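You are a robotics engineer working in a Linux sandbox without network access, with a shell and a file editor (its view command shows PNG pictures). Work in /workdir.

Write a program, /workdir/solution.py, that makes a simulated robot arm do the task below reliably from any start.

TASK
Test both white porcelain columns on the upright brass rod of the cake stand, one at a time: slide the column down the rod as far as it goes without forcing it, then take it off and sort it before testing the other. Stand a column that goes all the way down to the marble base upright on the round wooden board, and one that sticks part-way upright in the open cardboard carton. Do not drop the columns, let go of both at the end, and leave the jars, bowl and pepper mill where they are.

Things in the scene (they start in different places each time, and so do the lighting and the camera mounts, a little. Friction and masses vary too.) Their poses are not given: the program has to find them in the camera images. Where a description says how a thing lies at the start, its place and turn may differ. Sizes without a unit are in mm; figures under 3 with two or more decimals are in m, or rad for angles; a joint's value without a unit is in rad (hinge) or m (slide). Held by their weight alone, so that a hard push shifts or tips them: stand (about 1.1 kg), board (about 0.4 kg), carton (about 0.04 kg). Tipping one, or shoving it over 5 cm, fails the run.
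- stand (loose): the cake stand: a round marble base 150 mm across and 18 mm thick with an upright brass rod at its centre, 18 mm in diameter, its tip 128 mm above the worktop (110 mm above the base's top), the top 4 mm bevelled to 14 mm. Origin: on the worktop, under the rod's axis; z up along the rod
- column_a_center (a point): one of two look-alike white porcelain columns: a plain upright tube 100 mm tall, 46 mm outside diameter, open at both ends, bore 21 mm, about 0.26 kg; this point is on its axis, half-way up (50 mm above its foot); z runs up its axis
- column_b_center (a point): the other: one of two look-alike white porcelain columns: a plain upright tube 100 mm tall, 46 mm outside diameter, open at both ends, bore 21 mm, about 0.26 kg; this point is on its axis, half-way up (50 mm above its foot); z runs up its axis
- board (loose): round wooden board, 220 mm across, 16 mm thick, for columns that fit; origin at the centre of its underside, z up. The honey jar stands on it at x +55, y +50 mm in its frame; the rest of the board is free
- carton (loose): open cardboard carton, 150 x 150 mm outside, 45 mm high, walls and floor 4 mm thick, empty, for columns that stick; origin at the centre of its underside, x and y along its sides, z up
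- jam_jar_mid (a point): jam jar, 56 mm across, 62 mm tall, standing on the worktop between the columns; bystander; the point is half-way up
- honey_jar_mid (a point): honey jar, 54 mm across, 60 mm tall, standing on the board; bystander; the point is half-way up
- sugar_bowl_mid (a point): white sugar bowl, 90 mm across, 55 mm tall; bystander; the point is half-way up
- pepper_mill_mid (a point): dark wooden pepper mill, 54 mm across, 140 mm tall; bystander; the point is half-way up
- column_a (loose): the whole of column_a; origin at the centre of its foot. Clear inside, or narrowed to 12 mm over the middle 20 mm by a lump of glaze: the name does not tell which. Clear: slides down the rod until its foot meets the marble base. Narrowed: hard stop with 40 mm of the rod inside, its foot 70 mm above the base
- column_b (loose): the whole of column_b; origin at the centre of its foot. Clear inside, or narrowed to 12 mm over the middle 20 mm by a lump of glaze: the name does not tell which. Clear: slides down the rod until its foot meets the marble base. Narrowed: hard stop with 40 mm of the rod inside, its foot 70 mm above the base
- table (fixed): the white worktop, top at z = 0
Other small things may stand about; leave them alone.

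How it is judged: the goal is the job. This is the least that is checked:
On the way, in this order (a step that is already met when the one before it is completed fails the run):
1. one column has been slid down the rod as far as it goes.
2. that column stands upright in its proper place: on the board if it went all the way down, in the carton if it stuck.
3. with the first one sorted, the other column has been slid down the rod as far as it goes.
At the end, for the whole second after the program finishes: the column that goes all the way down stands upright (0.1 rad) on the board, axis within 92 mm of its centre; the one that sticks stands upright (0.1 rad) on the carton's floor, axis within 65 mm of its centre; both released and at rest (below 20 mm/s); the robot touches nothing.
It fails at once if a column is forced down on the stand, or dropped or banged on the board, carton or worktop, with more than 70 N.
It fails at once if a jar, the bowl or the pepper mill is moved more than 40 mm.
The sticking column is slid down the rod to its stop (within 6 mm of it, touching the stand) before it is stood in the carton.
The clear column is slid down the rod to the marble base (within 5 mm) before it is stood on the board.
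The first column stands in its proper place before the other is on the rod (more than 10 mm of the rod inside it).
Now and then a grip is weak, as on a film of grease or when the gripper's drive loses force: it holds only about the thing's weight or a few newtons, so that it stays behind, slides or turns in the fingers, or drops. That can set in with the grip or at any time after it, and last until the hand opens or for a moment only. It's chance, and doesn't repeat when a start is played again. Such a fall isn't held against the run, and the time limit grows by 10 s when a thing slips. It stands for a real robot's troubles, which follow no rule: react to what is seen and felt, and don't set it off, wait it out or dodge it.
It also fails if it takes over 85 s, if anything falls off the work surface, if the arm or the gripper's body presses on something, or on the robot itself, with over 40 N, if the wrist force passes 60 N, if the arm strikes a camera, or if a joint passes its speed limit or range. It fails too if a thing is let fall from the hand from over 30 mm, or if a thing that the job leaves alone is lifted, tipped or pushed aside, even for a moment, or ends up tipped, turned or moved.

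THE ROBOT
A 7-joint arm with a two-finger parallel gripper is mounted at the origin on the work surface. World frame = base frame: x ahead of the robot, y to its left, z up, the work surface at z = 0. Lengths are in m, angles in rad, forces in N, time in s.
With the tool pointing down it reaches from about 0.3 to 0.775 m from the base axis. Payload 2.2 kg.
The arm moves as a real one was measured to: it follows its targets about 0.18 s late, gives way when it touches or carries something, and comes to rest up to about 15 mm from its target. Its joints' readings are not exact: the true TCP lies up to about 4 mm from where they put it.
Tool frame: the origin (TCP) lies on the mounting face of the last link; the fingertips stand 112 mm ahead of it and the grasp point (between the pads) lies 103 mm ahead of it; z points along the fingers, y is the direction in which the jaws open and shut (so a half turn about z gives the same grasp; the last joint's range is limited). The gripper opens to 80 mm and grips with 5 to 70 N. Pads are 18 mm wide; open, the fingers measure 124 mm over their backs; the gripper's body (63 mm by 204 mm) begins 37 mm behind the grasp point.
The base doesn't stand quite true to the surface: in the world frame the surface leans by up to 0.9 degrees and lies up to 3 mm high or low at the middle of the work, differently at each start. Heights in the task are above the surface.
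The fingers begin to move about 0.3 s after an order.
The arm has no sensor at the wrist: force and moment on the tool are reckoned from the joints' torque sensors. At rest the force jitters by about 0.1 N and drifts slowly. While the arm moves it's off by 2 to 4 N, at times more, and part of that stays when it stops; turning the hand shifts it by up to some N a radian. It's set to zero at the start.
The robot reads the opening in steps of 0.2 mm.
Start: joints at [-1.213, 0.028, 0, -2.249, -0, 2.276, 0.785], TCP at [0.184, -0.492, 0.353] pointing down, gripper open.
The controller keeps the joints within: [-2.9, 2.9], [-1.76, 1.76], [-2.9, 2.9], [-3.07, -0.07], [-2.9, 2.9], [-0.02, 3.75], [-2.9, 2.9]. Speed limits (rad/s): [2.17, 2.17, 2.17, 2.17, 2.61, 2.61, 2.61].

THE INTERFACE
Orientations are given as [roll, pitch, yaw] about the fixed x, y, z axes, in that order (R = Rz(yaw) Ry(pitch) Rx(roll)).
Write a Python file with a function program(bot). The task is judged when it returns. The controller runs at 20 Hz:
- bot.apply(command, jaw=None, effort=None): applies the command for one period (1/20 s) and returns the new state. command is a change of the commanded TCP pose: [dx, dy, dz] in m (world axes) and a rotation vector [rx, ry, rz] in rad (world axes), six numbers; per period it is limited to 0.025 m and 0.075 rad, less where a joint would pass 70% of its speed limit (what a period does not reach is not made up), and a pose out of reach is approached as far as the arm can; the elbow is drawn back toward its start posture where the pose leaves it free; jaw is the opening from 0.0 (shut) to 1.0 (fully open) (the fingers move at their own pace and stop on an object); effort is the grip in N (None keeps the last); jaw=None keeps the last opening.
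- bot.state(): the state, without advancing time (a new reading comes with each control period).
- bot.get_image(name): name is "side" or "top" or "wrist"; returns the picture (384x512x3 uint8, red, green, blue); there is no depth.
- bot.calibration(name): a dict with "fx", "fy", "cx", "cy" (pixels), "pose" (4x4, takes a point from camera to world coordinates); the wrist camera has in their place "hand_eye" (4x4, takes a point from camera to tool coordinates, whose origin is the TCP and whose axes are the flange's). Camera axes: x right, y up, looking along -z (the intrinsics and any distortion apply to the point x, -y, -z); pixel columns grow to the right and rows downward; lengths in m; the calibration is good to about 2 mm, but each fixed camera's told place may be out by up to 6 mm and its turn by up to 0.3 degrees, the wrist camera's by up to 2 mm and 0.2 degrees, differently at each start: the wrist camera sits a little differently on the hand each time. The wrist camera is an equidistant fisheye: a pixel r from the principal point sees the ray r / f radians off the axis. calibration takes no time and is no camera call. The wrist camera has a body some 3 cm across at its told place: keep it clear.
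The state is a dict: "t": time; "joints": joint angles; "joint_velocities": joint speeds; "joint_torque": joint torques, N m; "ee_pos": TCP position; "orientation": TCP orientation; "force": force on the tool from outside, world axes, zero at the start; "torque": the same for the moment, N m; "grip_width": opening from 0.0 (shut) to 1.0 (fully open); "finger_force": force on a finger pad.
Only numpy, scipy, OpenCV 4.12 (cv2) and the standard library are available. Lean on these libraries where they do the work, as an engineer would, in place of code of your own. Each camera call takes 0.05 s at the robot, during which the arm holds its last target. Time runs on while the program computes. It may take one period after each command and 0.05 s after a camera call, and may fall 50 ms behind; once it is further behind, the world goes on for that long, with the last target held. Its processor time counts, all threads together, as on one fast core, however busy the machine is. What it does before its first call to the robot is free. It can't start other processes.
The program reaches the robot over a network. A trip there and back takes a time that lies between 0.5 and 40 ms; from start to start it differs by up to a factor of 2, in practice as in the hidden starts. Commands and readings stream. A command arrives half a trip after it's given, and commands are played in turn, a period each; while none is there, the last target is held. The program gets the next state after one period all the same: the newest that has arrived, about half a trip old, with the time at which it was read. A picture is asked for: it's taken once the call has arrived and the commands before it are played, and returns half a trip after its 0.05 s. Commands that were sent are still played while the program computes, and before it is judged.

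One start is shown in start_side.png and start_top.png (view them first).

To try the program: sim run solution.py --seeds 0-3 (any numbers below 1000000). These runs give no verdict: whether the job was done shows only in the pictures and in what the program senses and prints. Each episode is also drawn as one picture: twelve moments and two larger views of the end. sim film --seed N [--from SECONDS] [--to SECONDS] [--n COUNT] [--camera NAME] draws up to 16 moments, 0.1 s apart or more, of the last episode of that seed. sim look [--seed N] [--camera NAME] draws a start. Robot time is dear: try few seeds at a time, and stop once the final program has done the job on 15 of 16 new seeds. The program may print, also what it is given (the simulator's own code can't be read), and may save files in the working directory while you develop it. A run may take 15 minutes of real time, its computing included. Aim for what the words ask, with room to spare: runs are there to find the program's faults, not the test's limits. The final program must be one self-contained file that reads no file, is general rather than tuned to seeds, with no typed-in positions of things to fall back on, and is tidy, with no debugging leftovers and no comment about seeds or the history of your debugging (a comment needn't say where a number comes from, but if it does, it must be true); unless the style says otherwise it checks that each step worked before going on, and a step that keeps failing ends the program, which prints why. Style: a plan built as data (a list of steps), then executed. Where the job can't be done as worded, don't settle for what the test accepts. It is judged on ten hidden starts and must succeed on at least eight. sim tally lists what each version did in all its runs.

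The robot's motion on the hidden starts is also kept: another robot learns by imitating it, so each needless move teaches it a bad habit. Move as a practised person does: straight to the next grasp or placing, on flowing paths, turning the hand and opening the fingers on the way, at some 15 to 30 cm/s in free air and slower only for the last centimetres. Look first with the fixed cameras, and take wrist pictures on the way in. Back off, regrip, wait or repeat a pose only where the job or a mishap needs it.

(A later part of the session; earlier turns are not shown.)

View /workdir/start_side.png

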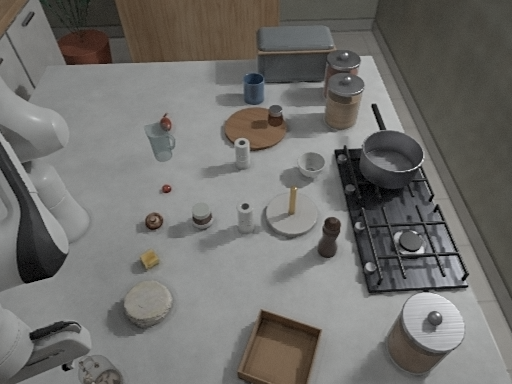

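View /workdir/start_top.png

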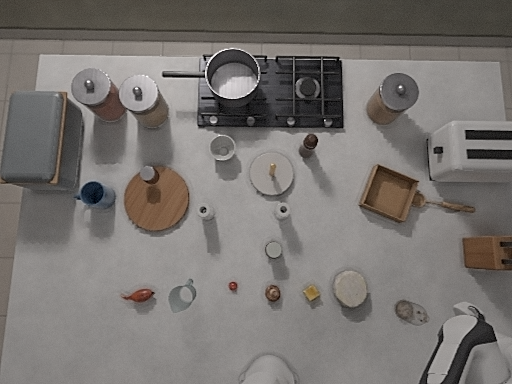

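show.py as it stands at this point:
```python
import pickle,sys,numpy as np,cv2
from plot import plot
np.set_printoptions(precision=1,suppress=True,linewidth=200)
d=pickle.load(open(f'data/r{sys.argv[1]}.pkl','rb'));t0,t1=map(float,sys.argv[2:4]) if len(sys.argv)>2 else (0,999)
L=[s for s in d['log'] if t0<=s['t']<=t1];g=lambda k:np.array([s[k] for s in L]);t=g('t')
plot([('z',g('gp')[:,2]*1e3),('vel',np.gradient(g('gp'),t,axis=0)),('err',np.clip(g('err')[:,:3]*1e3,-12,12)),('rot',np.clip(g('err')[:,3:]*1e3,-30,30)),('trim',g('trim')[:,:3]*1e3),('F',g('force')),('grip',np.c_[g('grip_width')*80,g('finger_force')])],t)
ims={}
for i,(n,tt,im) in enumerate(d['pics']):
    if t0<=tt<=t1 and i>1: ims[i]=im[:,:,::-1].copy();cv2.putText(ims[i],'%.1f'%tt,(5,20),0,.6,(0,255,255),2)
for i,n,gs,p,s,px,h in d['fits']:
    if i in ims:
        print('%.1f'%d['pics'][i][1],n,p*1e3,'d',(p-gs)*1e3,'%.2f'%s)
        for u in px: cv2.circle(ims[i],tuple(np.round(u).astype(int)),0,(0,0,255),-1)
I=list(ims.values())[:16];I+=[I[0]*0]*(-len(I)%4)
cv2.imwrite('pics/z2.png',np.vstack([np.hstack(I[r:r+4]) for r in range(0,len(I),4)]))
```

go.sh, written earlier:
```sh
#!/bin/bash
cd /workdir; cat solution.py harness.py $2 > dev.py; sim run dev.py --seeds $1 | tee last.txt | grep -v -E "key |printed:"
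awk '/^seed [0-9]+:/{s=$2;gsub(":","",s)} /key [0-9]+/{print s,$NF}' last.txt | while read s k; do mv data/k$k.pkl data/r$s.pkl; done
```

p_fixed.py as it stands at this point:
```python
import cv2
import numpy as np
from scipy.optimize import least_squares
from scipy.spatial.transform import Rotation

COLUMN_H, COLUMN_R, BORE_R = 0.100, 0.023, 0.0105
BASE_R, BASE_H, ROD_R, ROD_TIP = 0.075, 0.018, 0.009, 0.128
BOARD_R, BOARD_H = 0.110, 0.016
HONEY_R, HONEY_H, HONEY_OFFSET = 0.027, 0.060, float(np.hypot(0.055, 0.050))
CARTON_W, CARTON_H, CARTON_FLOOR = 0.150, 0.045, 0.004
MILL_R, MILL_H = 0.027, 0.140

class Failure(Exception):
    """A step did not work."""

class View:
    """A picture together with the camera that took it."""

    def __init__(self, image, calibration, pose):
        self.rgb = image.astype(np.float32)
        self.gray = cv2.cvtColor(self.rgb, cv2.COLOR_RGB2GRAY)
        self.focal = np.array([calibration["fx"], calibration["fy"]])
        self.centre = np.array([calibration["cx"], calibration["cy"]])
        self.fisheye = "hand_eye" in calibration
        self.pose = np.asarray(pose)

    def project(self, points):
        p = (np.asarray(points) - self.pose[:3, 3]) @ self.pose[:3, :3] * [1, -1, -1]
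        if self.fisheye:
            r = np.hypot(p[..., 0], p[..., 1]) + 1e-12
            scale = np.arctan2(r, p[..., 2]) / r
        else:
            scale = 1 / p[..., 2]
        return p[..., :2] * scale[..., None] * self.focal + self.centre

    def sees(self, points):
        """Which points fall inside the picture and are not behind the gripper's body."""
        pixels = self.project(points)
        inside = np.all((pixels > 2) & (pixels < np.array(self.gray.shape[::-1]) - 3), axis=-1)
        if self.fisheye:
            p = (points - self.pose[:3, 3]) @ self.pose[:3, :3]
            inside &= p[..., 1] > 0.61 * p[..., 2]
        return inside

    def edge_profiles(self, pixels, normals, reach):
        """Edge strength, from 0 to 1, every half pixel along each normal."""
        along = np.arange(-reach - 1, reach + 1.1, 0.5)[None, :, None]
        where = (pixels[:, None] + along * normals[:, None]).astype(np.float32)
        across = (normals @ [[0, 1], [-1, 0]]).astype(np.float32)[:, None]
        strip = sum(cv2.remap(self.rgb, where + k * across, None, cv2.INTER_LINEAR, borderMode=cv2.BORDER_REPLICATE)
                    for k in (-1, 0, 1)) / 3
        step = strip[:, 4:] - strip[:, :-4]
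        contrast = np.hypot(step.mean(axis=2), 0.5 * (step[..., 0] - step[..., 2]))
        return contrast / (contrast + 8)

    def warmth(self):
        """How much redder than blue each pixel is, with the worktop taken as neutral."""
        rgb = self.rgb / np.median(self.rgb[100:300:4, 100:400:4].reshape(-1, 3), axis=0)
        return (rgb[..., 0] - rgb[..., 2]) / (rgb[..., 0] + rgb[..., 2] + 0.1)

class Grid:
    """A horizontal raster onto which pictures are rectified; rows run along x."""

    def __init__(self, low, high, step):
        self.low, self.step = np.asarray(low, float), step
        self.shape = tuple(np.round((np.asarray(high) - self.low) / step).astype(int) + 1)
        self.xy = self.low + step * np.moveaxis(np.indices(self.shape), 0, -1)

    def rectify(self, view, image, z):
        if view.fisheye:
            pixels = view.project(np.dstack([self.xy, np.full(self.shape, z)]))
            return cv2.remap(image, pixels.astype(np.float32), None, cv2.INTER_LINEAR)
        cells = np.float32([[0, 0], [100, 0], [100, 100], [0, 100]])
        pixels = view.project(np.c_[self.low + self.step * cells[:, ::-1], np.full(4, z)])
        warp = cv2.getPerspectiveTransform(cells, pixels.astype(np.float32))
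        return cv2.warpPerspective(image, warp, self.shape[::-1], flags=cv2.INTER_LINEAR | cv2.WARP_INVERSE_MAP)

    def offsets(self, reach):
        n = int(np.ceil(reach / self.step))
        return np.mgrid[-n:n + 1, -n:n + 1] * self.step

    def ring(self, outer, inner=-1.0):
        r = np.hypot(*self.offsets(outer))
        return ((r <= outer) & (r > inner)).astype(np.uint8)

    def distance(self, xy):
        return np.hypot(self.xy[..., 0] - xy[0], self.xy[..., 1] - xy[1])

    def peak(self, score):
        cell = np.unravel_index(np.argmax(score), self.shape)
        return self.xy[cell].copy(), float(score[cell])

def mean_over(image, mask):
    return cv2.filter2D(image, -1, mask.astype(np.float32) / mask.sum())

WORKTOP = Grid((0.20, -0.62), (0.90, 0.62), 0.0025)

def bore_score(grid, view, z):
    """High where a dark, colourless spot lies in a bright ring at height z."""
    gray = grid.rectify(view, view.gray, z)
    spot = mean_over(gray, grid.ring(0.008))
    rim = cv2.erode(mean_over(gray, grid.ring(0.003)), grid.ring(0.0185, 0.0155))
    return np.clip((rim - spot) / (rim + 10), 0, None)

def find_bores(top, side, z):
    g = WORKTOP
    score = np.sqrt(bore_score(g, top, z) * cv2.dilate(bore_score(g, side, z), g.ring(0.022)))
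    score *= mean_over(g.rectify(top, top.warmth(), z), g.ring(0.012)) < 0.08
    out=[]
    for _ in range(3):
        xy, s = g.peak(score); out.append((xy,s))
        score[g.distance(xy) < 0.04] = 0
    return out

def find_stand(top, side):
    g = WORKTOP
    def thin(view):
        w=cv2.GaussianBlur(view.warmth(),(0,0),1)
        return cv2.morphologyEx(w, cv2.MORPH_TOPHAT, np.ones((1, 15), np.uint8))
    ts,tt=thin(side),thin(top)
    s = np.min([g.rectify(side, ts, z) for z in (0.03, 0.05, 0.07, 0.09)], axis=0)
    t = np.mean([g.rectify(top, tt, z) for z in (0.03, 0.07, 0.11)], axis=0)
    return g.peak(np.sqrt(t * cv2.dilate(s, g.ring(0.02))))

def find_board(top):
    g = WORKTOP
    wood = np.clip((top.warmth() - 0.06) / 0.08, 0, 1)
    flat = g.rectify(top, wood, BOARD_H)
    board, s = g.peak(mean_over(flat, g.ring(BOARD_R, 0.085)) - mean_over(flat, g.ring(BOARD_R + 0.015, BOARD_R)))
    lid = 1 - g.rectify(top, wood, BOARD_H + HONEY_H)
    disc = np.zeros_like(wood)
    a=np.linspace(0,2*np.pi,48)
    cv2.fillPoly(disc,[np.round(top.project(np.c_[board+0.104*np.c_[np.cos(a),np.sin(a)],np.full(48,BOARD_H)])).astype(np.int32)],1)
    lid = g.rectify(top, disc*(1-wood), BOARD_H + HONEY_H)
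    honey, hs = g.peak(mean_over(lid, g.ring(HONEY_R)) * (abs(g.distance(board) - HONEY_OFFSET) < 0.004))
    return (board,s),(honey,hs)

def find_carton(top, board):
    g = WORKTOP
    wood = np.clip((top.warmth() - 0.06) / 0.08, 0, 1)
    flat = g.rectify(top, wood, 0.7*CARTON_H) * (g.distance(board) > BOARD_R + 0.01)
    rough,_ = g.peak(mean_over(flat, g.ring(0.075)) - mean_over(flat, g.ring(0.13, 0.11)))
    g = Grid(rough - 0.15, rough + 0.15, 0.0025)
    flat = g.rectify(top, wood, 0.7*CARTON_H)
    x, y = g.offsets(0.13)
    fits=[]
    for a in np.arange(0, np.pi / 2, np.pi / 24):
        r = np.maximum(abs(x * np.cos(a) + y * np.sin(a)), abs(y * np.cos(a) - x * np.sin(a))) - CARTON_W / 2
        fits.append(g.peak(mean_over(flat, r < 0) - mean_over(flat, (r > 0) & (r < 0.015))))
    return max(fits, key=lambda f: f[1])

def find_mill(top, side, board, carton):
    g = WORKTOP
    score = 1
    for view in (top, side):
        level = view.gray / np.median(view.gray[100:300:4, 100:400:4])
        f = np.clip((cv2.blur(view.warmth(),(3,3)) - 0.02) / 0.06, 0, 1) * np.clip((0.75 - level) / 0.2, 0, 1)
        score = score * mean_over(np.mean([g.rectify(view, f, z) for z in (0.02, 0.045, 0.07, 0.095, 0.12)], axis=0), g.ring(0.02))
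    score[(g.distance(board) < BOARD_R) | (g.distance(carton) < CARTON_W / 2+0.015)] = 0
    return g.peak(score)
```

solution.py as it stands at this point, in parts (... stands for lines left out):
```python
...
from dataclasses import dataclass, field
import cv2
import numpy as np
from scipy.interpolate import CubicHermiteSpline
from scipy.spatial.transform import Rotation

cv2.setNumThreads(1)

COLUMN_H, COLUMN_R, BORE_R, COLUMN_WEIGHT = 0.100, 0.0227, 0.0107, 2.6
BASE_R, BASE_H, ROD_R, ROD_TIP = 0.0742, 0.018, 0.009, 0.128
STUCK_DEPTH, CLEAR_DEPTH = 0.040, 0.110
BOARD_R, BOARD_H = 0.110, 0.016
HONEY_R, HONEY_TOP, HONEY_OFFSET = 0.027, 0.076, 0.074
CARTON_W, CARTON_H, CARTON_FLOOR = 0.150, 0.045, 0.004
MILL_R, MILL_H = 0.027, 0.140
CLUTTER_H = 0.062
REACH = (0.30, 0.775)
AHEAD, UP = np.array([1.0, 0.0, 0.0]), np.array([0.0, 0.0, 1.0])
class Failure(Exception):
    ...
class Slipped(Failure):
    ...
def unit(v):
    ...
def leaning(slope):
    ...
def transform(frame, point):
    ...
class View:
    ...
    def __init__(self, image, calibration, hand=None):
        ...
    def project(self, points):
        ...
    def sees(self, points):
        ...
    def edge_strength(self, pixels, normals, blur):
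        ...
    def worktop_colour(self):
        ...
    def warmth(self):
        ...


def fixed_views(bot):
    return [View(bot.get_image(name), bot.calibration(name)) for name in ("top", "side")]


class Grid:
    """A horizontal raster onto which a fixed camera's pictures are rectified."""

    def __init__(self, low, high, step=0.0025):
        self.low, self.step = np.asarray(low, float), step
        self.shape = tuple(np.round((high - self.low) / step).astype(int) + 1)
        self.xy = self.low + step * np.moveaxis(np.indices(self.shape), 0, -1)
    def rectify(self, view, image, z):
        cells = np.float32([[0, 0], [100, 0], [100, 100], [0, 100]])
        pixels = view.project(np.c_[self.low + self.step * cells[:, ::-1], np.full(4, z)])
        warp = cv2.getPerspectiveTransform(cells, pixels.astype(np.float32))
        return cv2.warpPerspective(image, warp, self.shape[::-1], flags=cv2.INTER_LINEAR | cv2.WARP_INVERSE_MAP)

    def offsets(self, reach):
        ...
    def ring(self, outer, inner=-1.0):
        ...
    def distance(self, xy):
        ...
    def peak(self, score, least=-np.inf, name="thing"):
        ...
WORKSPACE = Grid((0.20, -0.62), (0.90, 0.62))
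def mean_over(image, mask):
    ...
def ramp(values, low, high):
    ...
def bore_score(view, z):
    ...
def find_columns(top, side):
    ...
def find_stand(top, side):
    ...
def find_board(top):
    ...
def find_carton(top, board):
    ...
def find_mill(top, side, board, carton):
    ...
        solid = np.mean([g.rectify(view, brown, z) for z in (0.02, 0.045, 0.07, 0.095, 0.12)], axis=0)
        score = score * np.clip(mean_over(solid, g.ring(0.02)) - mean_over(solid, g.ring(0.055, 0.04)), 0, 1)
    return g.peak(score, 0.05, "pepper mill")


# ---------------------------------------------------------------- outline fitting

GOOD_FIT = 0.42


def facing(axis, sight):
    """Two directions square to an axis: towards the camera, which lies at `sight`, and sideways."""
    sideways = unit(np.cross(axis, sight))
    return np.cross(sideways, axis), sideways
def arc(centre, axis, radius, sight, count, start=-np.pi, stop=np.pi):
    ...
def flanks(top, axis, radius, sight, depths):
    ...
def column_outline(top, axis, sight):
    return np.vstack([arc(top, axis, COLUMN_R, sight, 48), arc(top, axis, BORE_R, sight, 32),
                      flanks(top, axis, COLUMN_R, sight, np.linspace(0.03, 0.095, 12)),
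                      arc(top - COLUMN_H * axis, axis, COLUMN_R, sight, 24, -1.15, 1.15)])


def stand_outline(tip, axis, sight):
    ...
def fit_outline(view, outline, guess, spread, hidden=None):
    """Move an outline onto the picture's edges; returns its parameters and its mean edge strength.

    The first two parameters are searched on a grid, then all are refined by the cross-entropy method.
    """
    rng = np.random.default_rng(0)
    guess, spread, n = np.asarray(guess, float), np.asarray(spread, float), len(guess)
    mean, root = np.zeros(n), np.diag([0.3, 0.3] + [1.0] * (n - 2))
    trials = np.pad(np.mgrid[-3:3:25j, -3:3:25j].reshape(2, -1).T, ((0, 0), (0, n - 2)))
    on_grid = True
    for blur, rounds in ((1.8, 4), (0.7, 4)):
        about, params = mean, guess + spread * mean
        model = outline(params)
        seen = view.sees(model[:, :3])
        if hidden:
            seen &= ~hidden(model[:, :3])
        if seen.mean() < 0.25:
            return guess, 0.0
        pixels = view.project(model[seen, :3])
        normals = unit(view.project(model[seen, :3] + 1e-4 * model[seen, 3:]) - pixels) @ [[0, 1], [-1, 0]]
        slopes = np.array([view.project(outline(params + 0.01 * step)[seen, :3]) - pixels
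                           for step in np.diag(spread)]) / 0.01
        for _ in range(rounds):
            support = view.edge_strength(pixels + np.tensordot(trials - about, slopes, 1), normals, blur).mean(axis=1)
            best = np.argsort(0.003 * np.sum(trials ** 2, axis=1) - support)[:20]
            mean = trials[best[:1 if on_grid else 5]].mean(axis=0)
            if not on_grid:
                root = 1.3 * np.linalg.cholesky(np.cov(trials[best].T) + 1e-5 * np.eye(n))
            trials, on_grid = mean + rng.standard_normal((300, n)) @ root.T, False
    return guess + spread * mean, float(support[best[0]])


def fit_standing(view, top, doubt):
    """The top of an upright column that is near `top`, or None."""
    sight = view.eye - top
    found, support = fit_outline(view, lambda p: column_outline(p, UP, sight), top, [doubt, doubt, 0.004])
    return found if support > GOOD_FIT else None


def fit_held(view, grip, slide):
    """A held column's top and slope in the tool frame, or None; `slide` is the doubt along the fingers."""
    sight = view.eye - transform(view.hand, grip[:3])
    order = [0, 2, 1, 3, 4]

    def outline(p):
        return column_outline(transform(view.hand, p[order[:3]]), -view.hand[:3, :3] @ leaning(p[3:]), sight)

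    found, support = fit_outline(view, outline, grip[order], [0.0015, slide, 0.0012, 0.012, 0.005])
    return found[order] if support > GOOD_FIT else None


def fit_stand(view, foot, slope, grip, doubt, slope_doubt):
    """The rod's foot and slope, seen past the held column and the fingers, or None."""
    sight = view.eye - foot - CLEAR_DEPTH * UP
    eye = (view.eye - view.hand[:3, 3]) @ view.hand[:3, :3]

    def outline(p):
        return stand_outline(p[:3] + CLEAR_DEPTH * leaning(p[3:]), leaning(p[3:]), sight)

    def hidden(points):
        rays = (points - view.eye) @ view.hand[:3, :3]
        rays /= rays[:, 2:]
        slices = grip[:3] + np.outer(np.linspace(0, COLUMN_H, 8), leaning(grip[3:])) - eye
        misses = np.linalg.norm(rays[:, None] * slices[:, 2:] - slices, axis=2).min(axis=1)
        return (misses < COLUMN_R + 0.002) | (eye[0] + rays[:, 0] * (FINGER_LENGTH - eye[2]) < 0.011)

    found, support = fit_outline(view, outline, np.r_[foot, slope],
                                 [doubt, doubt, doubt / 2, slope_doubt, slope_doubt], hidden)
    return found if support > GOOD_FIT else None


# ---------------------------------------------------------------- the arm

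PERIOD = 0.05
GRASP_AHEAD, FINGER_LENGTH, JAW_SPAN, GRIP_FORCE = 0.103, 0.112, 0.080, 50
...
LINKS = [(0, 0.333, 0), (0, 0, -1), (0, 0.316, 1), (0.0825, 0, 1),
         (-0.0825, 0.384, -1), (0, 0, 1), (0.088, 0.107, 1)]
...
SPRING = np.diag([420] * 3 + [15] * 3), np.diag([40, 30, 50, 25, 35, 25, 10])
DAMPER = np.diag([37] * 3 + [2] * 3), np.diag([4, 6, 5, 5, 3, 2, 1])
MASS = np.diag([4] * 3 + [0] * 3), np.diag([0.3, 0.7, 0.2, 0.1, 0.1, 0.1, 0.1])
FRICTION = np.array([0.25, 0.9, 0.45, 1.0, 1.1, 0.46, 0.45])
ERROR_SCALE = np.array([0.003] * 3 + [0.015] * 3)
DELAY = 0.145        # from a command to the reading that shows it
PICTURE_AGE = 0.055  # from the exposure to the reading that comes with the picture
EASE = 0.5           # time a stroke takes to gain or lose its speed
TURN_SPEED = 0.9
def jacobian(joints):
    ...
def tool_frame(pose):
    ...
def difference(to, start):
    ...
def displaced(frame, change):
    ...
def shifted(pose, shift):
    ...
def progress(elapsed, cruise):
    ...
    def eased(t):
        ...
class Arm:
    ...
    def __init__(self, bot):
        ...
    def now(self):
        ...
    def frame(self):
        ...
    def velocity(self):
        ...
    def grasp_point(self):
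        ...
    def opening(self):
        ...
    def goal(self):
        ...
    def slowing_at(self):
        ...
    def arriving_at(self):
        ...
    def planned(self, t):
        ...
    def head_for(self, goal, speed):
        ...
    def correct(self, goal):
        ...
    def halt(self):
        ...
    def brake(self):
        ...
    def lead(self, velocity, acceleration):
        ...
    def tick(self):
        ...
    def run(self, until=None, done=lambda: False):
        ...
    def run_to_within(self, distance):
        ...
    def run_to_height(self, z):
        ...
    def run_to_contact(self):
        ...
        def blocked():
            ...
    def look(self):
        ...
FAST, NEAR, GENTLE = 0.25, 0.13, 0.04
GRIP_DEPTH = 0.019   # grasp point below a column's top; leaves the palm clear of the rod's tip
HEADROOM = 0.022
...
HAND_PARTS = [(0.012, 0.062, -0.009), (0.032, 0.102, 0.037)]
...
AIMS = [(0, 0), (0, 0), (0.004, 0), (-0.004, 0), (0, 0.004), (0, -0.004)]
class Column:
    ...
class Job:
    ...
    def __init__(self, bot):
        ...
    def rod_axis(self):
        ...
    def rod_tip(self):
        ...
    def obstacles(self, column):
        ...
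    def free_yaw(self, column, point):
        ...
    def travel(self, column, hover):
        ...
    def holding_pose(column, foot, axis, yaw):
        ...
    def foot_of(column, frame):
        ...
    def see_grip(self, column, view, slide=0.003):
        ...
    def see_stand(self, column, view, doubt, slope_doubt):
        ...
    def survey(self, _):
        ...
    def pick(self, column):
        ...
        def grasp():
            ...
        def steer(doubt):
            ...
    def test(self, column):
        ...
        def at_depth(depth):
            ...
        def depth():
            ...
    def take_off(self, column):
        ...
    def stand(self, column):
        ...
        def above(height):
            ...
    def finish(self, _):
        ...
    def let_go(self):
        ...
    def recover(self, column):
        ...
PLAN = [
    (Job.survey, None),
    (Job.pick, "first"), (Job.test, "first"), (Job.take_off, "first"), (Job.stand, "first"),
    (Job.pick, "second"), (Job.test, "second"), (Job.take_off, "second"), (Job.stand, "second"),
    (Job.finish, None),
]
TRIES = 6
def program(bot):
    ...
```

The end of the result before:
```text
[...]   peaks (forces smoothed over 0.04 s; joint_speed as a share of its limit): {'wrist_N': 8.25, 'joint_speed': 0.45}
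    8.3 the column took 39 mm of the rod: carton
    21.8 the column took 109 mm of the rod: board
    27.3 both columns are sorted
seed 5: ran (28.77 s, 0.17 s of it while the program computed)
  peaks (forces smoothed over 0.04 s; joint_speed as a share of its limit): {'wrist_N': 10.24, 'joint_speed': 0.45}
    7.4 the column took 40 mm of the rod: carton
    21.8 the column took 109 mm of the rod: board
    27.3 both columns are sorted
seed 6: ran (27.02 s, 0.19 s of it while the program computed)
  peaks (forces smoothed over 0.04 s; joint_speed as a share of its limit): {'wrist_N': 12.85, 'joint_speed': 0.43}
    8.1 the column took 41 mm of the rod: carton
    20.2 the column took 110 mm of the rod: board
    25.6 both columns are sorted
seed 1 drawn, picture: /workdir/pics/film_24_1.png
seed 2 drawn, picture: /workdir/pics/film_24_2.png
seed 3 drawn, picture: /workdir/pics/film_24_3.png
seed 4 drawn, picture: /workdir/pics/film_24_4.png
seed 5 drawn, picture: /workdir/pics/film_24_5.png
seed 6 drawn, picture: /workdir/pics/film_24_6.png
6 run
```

```bash
cd /workdir; ./go.sh 7,9,12,13,15; cat > stats.py <<'E'
import pickle,sys,numpy as np
np.set_printoptions(precision=1,suppress=True,linewidth=220)
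for s in sys.argv[1:]:
    d=pickle.load(open(f'data/r{s}.pkl','rb'));F=d['fits']
    print(s,{n[4:]:' '.join('%.2f'%f[4] for f in F if f[1]==n) for n in('fit_standing','fit_held','fit_stand')})
    H=np.array([f[3] for f in F if f[1]=='fit_held'])*1e3
    print('   tiltx',H[:,3].round(),'tilty',H[:,4].round(),'footx',H[:,0]+.1*H[:,3],'z',H[:,1])
    S=np.array([f[3] for f in F if f[1]=='fit_stand'])*1e3
    print('   tip',*(S[:,:3]+.11*np.c_[S[:,3:],0*S[:,0]]),'slope',*S[:,3:].round())
E
python3 stats.py 1 2 3 4 5 6 7 9 12 13 15
```

```text
seed 7: ran (26.62 s, 0.18 s of it while the program computed)
  peaks (forces smoothed over 0.04 s; joint_speed as a share of its limit): {'wrist_N': 9.2, 'joint_speed': 0.41}
    9.2 the column took 111 mm of the rod: board
    20.3 the column took 39 mm of the rod: carton
    25.1 both columns are sorted
seed 9: ran (26.9 s, 0.16 s of it while the program computed)
  peaks (forces smoothed over 0.04 s; joint_speed as a share of its limit): {'wrist_N': 11.21, 'joint_speed': 0.32}
    8.8 the column took 108 mm of the rod: board
    20.5 the column took 39 mm of the rod: carton
    25.4 both columns are sorted
seed 12: ran (27.02 s, 0.17 s of it while the program computed)
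  peaks (forces smoothed over 0.04 s; joint_speed as a share of its limit): {'wrist_N': 11.48, 'joint_speed': 0.28}
    8.8 the column took 108 mm of the rod: board
    20.7 the column took 42 mm of the rod: carton
    25.5 both columns are sorted
seed 13: ran (28.16 s, 0.17 s of it while the program computed)
  peaks (forces smoothed over 0.04 s; joint_speed as a share of its limit): {'wrist_N': 7.82, 'joint_speed': 0.51}
    9.7 the column took 107 mm of the rod: board
    21.2 the column took 38 mm of the rod: carton
    26.7 both columns are sorted
seed 15: ran (27.27 s, 0.17 s of it while the program computed)
  peaks (forces smoothed over 0.04 s; joint_speed as a share of its limit): {'wrist_N': 8.55, 'joint_speed': 0.45}
    9.2 the column took 108 mm of the rod: board
    21.0 the column took 39 mm of the rod: carton
    25.8 both columns are sorted
seed 7 drawn, picture: /workdir/pics/film_29_7.png
seed 9 drawn, picture: /workdir/pics/film_29_9.png
seed 12 drawn, picture: /workdir/pics/film_29_12.png
seed 13 drawn, picture: /workdir/pics/film_29_13.png
seed 15 drawn, picture: /workdir/pics/film_29_15.png
5 run
1 {'standing': '0.54 0.53 0.69 0.51 0.55 0.67', 'held': '0.52 0.52 0.56 0.64 0.50 0.57 0.59 0.68', 'stand': '0.72 0.70 0.72 0.71'}
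   tiltx [ -4. -20. -39. -35. -10. -27. -47. -34.] tilty [-4. -1.  3.  6.  1.  3.  6.  9.] footx [ 0.1  0.2 -0.5  0.7  1.6  1.7  0.3  1.8] z [79.7 77.9 77.2 75.8 81.  79.7 79.2 78.7]
   tip [588.3  38.   12.9] [589.6  37.8  13.5] [590.8  37.1  14.7] [590.3  38.1  14.1] slope [14.  4.] [14.  5.] [15.  9.] [15.  9.]
2 {'standing': '0.52 0.54 0.70 0.53 0.62 0.72', 'held': '0.60 0.62 0.65 0.63 0.60 0.62 0.59 0.69', 'stand': '0.67 0.70 0.66 0.69'}
   tiltx [-14. -16. -23. -10. -11. -14. -28. -16.] tilty [ 1.  1.  3.  1. -0. -3.  0.  2.] footx [ 1.   1.2  0.2  1.4  1.   1.  -0.1  1.3] z [81.1 80.4 81.  80.1 82.9 82.8 82.6 82.2]
   tip [672.7 -19.3  12.4] [671.3 -20.6  12.9] [672.8 -21.2  12.7] [671.2 -20.7  13. ] slope [ 8. -1.] [7. 1.] [6. 2.] [6. 2.]
3 {'standing': '0.59 0.62 0.72 0.59 0.62 0.72', 'held': '0.57 0.60 0.56 0.69 0.59 0.57 0.59 0.61', 'stand': '0.79 0.78 0.78 0.77'}
   tiltx [-14. -16. -17. -16.  -5.  -8. -12.  -3.] tilty [-5. -5. -2. -1. -2. -1. -0. -0.] footx [ 1.3  1.2  1.1  1.7  0.2  0.2 -0.5  0.8] z [85.1 84.9 85.3 84.  82.8 82.2 82.9 81.3]
   tip [582.1  -4.6  12.6] [582.8  -4.3  12.7] [581.   -1.8  12.7] [582.2  -4.2  12.7] slope [-0.  2.] [-0.  1.] [-5.  4.] [-5.  4.]
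4 {'standing': '0.58 0.59 0.67 0.54 0.60 0.65', 'held': '0.59 0.61 0.62 0.66 0.62 0.59 0.57 0.68', 'stand': '0.73 0.75 0.76 0.74'}
   tiltx [-20. -22. -34. -17. -27. -28. -41. -40.] tilty [-2.  3.  4.  7. -0.  1.  4.  2.] footx [-2.7 -2.7 -3.2 -2.3 -2.8 -2.4 -3.6 -3.6] z [84.3 84.5 83.8 83.9 84.2 83.6 83.9 84.4]
   tip [660.7 -25.7  13.6] [661.5 -26.2  14.8] [662.  -25.   15.8] [661.6 -25.9  15.7] slope [14.  9.] [13.  9.] [15. 11.] [15. 11.]
5 {'standing': '0.52 0.55 0.62 0.57 0.54 0.75', 'held': '0.60 0.65 0.60 0.62 0.63 0.66 0.63 0.67', 'stand': '0.58 0.65 0.68 0.66'}
   tiltx [-16. -24. -34. -26.  -8. -10. -28. -11.] tilty [ 1.  1.  1.  1. -2. -0. -0. -0.] footx [ 0.6  0.9 -0.4  0.8  1.2  1.5 -0.   1.6] z [83.2 81.4 82.5 81.4 83.5 82.7 83.2 82.7]
   tip [515.  -74.8  12.9] [512.8 -74.6  11.4] [513.6 -74.2  11. ] [513.4 -75.2  10.6] slope [-4. -5.] [-5. -4.] [ 4. -5.] [ 4. -4.]
6 {'standing': '0.55 0.56 0.69 0.59 0.57 0.66', 'held': '0.57 0.59 0.56 0.62 0.58 0.58 0.56 0.60', 'stand': '0.74 0.75 0.74 0.75'}
   tiltx [-11. -15. -31. -22. -16. -32. -42. -48.] tilty [ 9. 12. 14. 13.  4.  3.  6.  3.] footx [ 0.6  0.7 -0.7  1.8  0.6  0.5 -0.2  1.1] z [81.9 81.  81.4 79.3 81.8 83.6 84.1 82.5]
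   tip [626.5   1.9  15.8] [627.3   1.5  16.6] [627.2   2.8  16.4] [627.9   2.   17.1] slope [17.  3.] [17.  4.] [23.  7.] [23.  7.]
7 {'standing': '0.67 0.65 0.76 0.61 0.56 0.71', 'held': '0.61 0.60 0.58 0.69 0.56 0.55 0.57 0.63', 'stand': '0.72 0.72 0.73 0.73'}
   tiltx [ -1.   1.  -4.  -9.  -5.  -2. -13. -14.] tilty [  1.  -0.   3.  -1.  -2.  -8. -11. -12.] footx [ 0.9  1.1 -0.3  1.8 -1.2 -0.7 -1.2 -0.1] z [81.5 81.6 82.7 80.2 84.4 84.3 83.6 82.3]
   tip [610.5 -48.6  14.1] [611.2 -49.1  14.6] [611.3 -49.7  14.4] [610.2 -49.2  14.8] slope [ 4. -5.] [ 3. -5.] [ 6. -3.] [ 5. -3.]
9 {'standing': '0.50 0.53 0.66 0.57 0.56 0.61', 'held': '0.60 0.64 0.66 0.67 0.57 0.66 0.62 0.62', 'stand': '0.67 0.69 0.68 0.70'}
   tiltx [-13. -21. -46. -27. -24. -24. -40. -31.] tilty [ 7. 18. 17. 19.  8. 11. 13. 13.] footx [-2.3 -2.  -4.5 -2.4 -2.3 -1.9 -3.3 -2.1] z [83.9 83.1 83.5 82.9 82.7 82.  81.8 81.5]
   tip [469.9   7.4  13.9] [470.2   7.   14.5] [469.4   3.5  16.8] [469.6   4.8  16.1] slope [10. 10.] [ 9. 10.] [11. 17.] [11. 16.]
12 {'standing': '0.66 0.62 0.67 0.66 0.63 0.74', 'held': '0.60 0.63 0.64 0.70 0.60 0.60 0.59 0.70', 'stand': '0.76 0.76 0.69 0.75'}
   tiltx [ -9.  -9. -28.  -8. -12. -17. -26. -27.] tilty [ 3. 11. 11. 14. 11. 18. 17. 17.] footx [ 0.7  1.3 -0.6  1.  -1.4 -1.2 -2.2 -0.7] z [81.1 80.6 81.  81.4 84.5 83.7 84.1 81.5]
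   tip [559.1 -41.9  16.3] [559.8 -41.7  16.9] [558.9 -39.8  20.6] [558.4 -43.3  18.7] slope [-2. 11.] [-2. 11.] [-2.  7.] [-2.  8.]
13 {'standing': '0.51 0.56 0.70 0.60 0.58 0.65', 'held': '0.63 0.60 0.61 0.70 0.60 0.63 0.62 0.61', 'stand': '0.69 0.73 0.72 0.73'}
   tiltx [-25. -26. -48. -29. -20. -24. -30. -31.] tilty [ 9. 11. 11. 11. -0.  2.  2.  2.] footx [-3.8 -3.7 -6.2 -3.8 -3.2 -2.8 -3.2 -2.8] z [83.1 82.9 83.4 82.8 83.6 82.4 82.1 81.7]
   tip [707.6  52.9  12.9] [708.3  52.7  13.6] [708.6  51.3  13.1] [707.2  51.1  13.6] slope [7. 4.] [7. 5.] [13. 11.] [13. 11.]
15 {'standing': '0.40 0.50 0.59 0.44 0.46 0.63', 'held': '0.48 0.54 0.57 0.64 0.44 0.51 0.50 0.65', 'stand': '0.57 0.68 0.58 0.68'}
   tiltx [  3. -18. -43. -25.  -3. -10. -17. -16.] tilty [-8. -6. -4. -2. -6. -6. -6. -4.] footx [-1.6 -0.7 -2.7 -0.5 -0.3  1.   0.4  1. ] z [83.9 81.5 80.8 80.2 83.6 81.1 81.2 80.3]
   tip [ 651.8 -133.1   11.1] [ 651.4 -134.    10.9] [ 651.4 -138.3   10.9] [ 649.5 -135.6   10.5] slope [-1. -0.] [-1. -0.] [ 3. -0.] [ 4. -0.]
```

```bash
cd /workdir; cat > cal.py <<'E'
from solution import *
import pickle
from scipy.optimize import minimize
np.set_printoptions(precision=2,suppress=True,linewidth=200)
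R=[]
for s in (0,1,2,3,4,5,6,7,9,12,13,15):
    d=pickle.load(open(f'data/r{s}.pkl','rb'));F=d['fits']
    ff=np.array([l['finger_force'] for l in d['log'] if l['grip_width']<.575]);print(s,np.percentile(ff,[1,5,50,99]))
    slope=np.mean([f[3][3:] for f in F if f[1]=='fit_stand'],axis=0)
    for f in F:
        if f[1]!='fit_standing': continue
    H=[f for f in F if f[1]=='fit_held'];St=[f for f in F if f[1]=='fit_standing']
    for k,f in ((1,H[0]),(4,H[4]),(1,H[1]),(4,H[5])):
        tg=[l for l in d['log'] if l['t']>d['pics'][St[k][0]][1] and l['finger_force']>20][0]
        ax=-Rotation.from_euler('xyz',tg['orientation']).inv().apply(leaning(slope))
        v=View(d['pics'][f[0]][2],d['cal']['wrist'],f[6]);g=f[3][[0,2,1,3,4]];sight=v.eye-transform(v.hand,g[:3])
        def o(p):
            top=transform(v.hand,p[:3]);axis=-v.hand[:3,:3]@leaning([ax[0],p[3]])
            return np.vstack([arc(top,axis,p[4],sight,48),arc(top,axis,p[5],sight,32),flanks(top,axis,p[6],sight,np.linspace(.03,.095,12)),arc(top-.1*axis,axis,p[7],sight,24,-1.15,1.15)])
        p=np.r_[g[:3],g[4],.0227,.0107,.0227,.0227]
        for _ in range(2): p,sc=fit_outline(v,o,p,[.0007,.0005,.001,.004,.0005,.0005,.0005,.0005])
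        R.append(np.r_[(p[:3]-g[:3]),p[4:],g[3]-ax[0],sc/1e3]*1e3)
R=np.array(R);print(np.median(R,0),R.std(0))
E
OMP_NUM_THREADS=1 python3 cal.py; python3 show.py 15 >/dev/null
```

View /workdir/pics/z2.png

```text
0 [49.99 50.   50.   50.  ]
1 [49.44 49.45 49.99 50.  ]
2 [49.78 49.79 49.79 50.  ]
3 [49.98 49.99 50.   50.  ]
4 [49.93 49.96 49.99 50.  ]
5 [49.99 50.   50.   50.  ]
6 [49.93 49.94 49.98 50.  ]
7 [49.99 50.   50.   50.01]
9 [49.91 49.92 49.93 49.99]
12 [49.88 49.9  49.94 49.99]
13 [49.96 49.97 49.98 50.  ]
15 [50.   50.   50.   50.01]
[-0.32  0.01  0.2  22.93 11.05 22.75 22.28 -8.97  0.61] [0.4  0.25 0.53 0.23 0.32 0.25 0.34 7.37 0.03]
```

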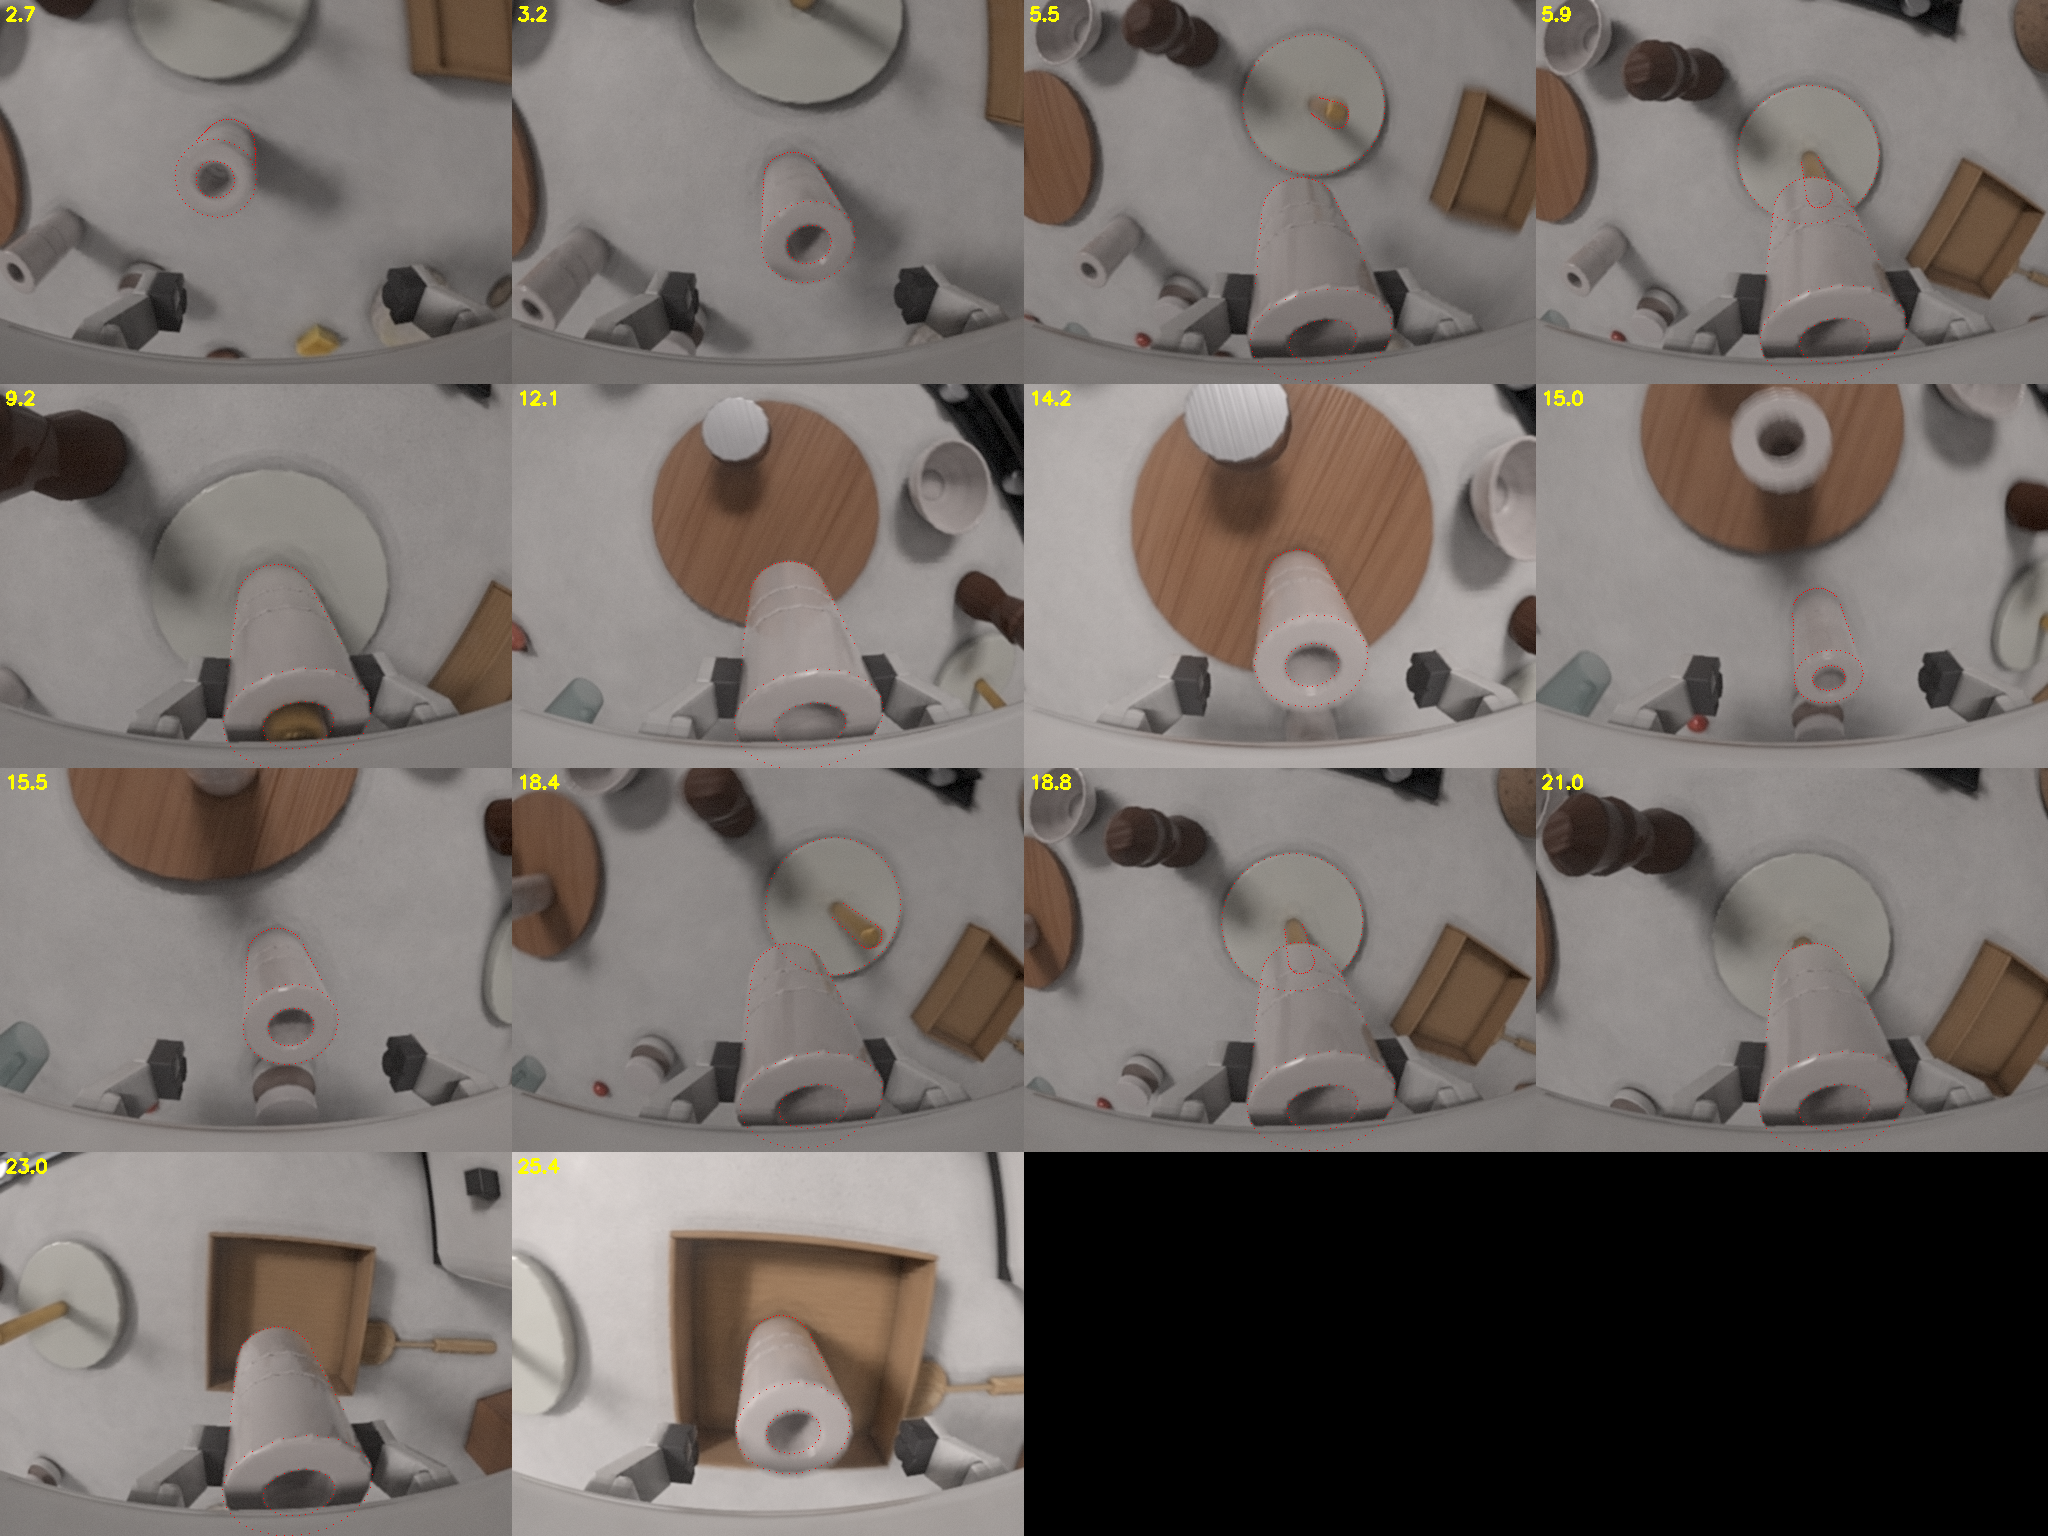

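```bash
cd /workdir; python3 - <<'E'
s=open('solution.py').read()
def rep(a,b):
    global s
    assert s.count(a)==1,(a,s.count(a)); s=s.replace(a,b)
rep("= 0.100, 0.0227, 0.0107, 2.6","= 0.100, 0.0228, 0.011, 2.6")
rep("COLUMN_H, COLUMN_R, BORE_R,","# The radii of the column and the base are those of their visible, slightly rounded edges.\nCOLUMN_H, COLUMN_R, BORE_R,")
rep("axis, COLUMN_R, sight, 24, -1.15","axis, COLUMN_R - 0.0006, sight, 24, -1.15")
rep("returns its parameters and its mean edge strength.","returns its parameters and how much it stands out there.")
rep("""    return guess + spread * mean, float(support[best[0]])""","""    lines = pixels + np.tensordot(mean - about, slopes, 1) + np.multiply.outer([0, -4, 4], normals)
    on, *beside = view.edge_strength(lines, normals, blur).mean(axis=1)
    return guess + spread * mean, on - np.mean(beside)""")
rep("GOOD_FIT = 0.42","GOOD_FIT = 0.15")
rep('''onto which a fixed camera's pictures are rectified''','onto which pictures are rectified')
rep("""        cells = np.float32([[0, 0]""","""        if view.fisheye:
            pixels = view.project(np.dstack([self.xy, np.full(self.shape, z)]))
            return cv2.remap(image, pixels.astype(np.float32), None, cv2.INTER_LINEAR)
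        cells = np.float32([[0, 0]""")
a=s.index('def fit_standing');b=s.index('def fit_stand(')
s=s[:a]+'''def fit_standing(view, top, doubt):
    """The top of an upright column that is near `top`, and the quality of the fit."""
    sight = view.eye - top
    return fit_outline(view, lambda p: column_outline(p, UP, sight), top, [doubt, doubt, 0.004])


def fit_held(view, grip, turn_doubt):
    """A held column's top and slope in the tool frame, and the quality of the fit."""
    sight = view.eye - transform(view.hand, grip[:3])

    def changed(p):
        turn, slide, x, y, lean = p
        return grip + [x + turn * (grip[2] - GRASP_AHEAD), y, slide, turn, lean]

    def outline(p):
        held = changed(p)
        return column_outline(transform(view.hand, held[:3]), -view.hand[:3, :3] @ leaning(held[3:]), sight)

    change, quality = fit_outline(view, outline, np.zeros(5), [turn_doubt, 0.002, 0.0015, 0.0012, 0.005])
    return changed(change), quality


'''+s[b:]
rep("and the fingers, or None.","and the fingers, and the quality of the fit.")
rep("""    found, support = fit_outline(view, outline, np.r_[foot, slope],
                                 [doubt, doubt, doubt / 2, slope_doubt, slope_doubt], hidden)
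    return found if support > GOOD_FIT else None
""","""    return fit_outline(view, outline, np.r_[foot, slope], [doubt, doubt, doubt / 2, slope_doubt, slope_doubt], hidden)


def best_fit(fits):
    return max(fits, key=lambda fit: fit[1])
""")
open('solution.py','w').write(s)
E
cat > q.py <<'E'
from solution import *
import pickle
np.set_printoptions(precision=2,suppress=True,linewidth=200)
rng=np.random.default_rng(0);Q={k:[] for k in('col','colneg','held','heldneg','heldwide','st','stneg','tilt','z')}
for s in (0,1,2,3,4,5,6,7,9,12,13,15):
    d=pickle.load(open(f'data/r{s}.pkl','rb'))
    for i,n,gs,p,sc,px,h in d['fits'][1:]:
        v=View(d['pics'][i][2],d['cal']['wrist'],h);a=rng.uniform(0,6.3);o=np.r_[np.cos(a),np.sin(a),0]*rng.uniform(.035,.08)
        if n=='fit_standing':
            Q['col'].append(fit_standing(v,gs,.007)[1]);Q['colneg'].append(fit_standing(v,p+o,.007)[1])
        if n=='fit_held':
            g=p[[0,2,1,3,4]];g0=np.r_[0,0,.083,0,0];f,q=fit_held(v,g0,.012);Q['held'].append(q);Q['tilt'].append(1e3*(f[3]+d['job']['rod_slope']@h[:2,0]))
            Q['heldneg'].append(max(fit_held(v,g0+[0,0,z,0,0],.012)[1] for z in(-.012,.012,.02)))
            w=best_fit(fit_held(v,g0+[0,0,z+.004,0.1,0],.06) for z in(-.016,-.008,0,.008,.016,.024))[0]-f;Q['heldwide'].append(1e3*np.hypot(w[2],w[0]+.1*w[3]))
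        if n=='fit_stand':
            Q['st'].append(fit_stand(v,gs[:3],gs[3:],g,.007,.008)[1]);Q['stneg'].append(fit_stand(v,p[:3]+o,gs[3:],g,.007,.008)[1])
    L=d['log'];J=d['job']
    for k in range(1,len(L)):
        if L[k-1]['finger_force']>5>=L[k]['finger_force']:
            gp=L[k-1]['gp'];g=[f[3] for f in d['fits'] if f[1]=='fit_held' and d['pics'][f[0]][1]<L[k]['t']][-1]
            r=gp[2]+.103-g[1]-.1-(.016 if gp[1]>0.1 else .004)-(J['rod_foot'][2]-.018);Q['z'].append([1e3*r,1e3*(r+J['rod_slope']@(gp-J['rod_foot'])[:2])])
for k,v in Q.items(): print(k,np.percentile(v,[0,5,25,50,75,95,100],axis=0).T)
E
OMP_NUM_THREADS=1 python3 q.py; mkdir -p old; cp data/r*.pkl old/
```

```text
col [0.11 0.22 0.27 0.29 0.35 0.4  0.44]
colneg [0.02 0.03 0.04 0.06 0.09 0.31 0.33]
held [0.16 0.21 0.28 0.31 0.34 0.39 0.43]
heldneg [0.12 0.14 0.2  0.25 0.29 0.32 0.35]
heldwide [ 0.01  0.1   0.31  0.82  1.65  9.43 17.83]
st [0.23 0.26 0.35 0.39 0.41 0.43 0.44]
stneg [0.01 0.01 0.03 0.04 0.06 0.15 0.34]
tilt [-20.39 -13.82  -5.82  -1.45   3.39  10.77  16.33]
z [[-3.73 -2.12  0.66  2.71  3.48  6.93  7.76]
 [-4.45 -3.91 -0.43  2.22  4.48  6.33  6.54]]
```

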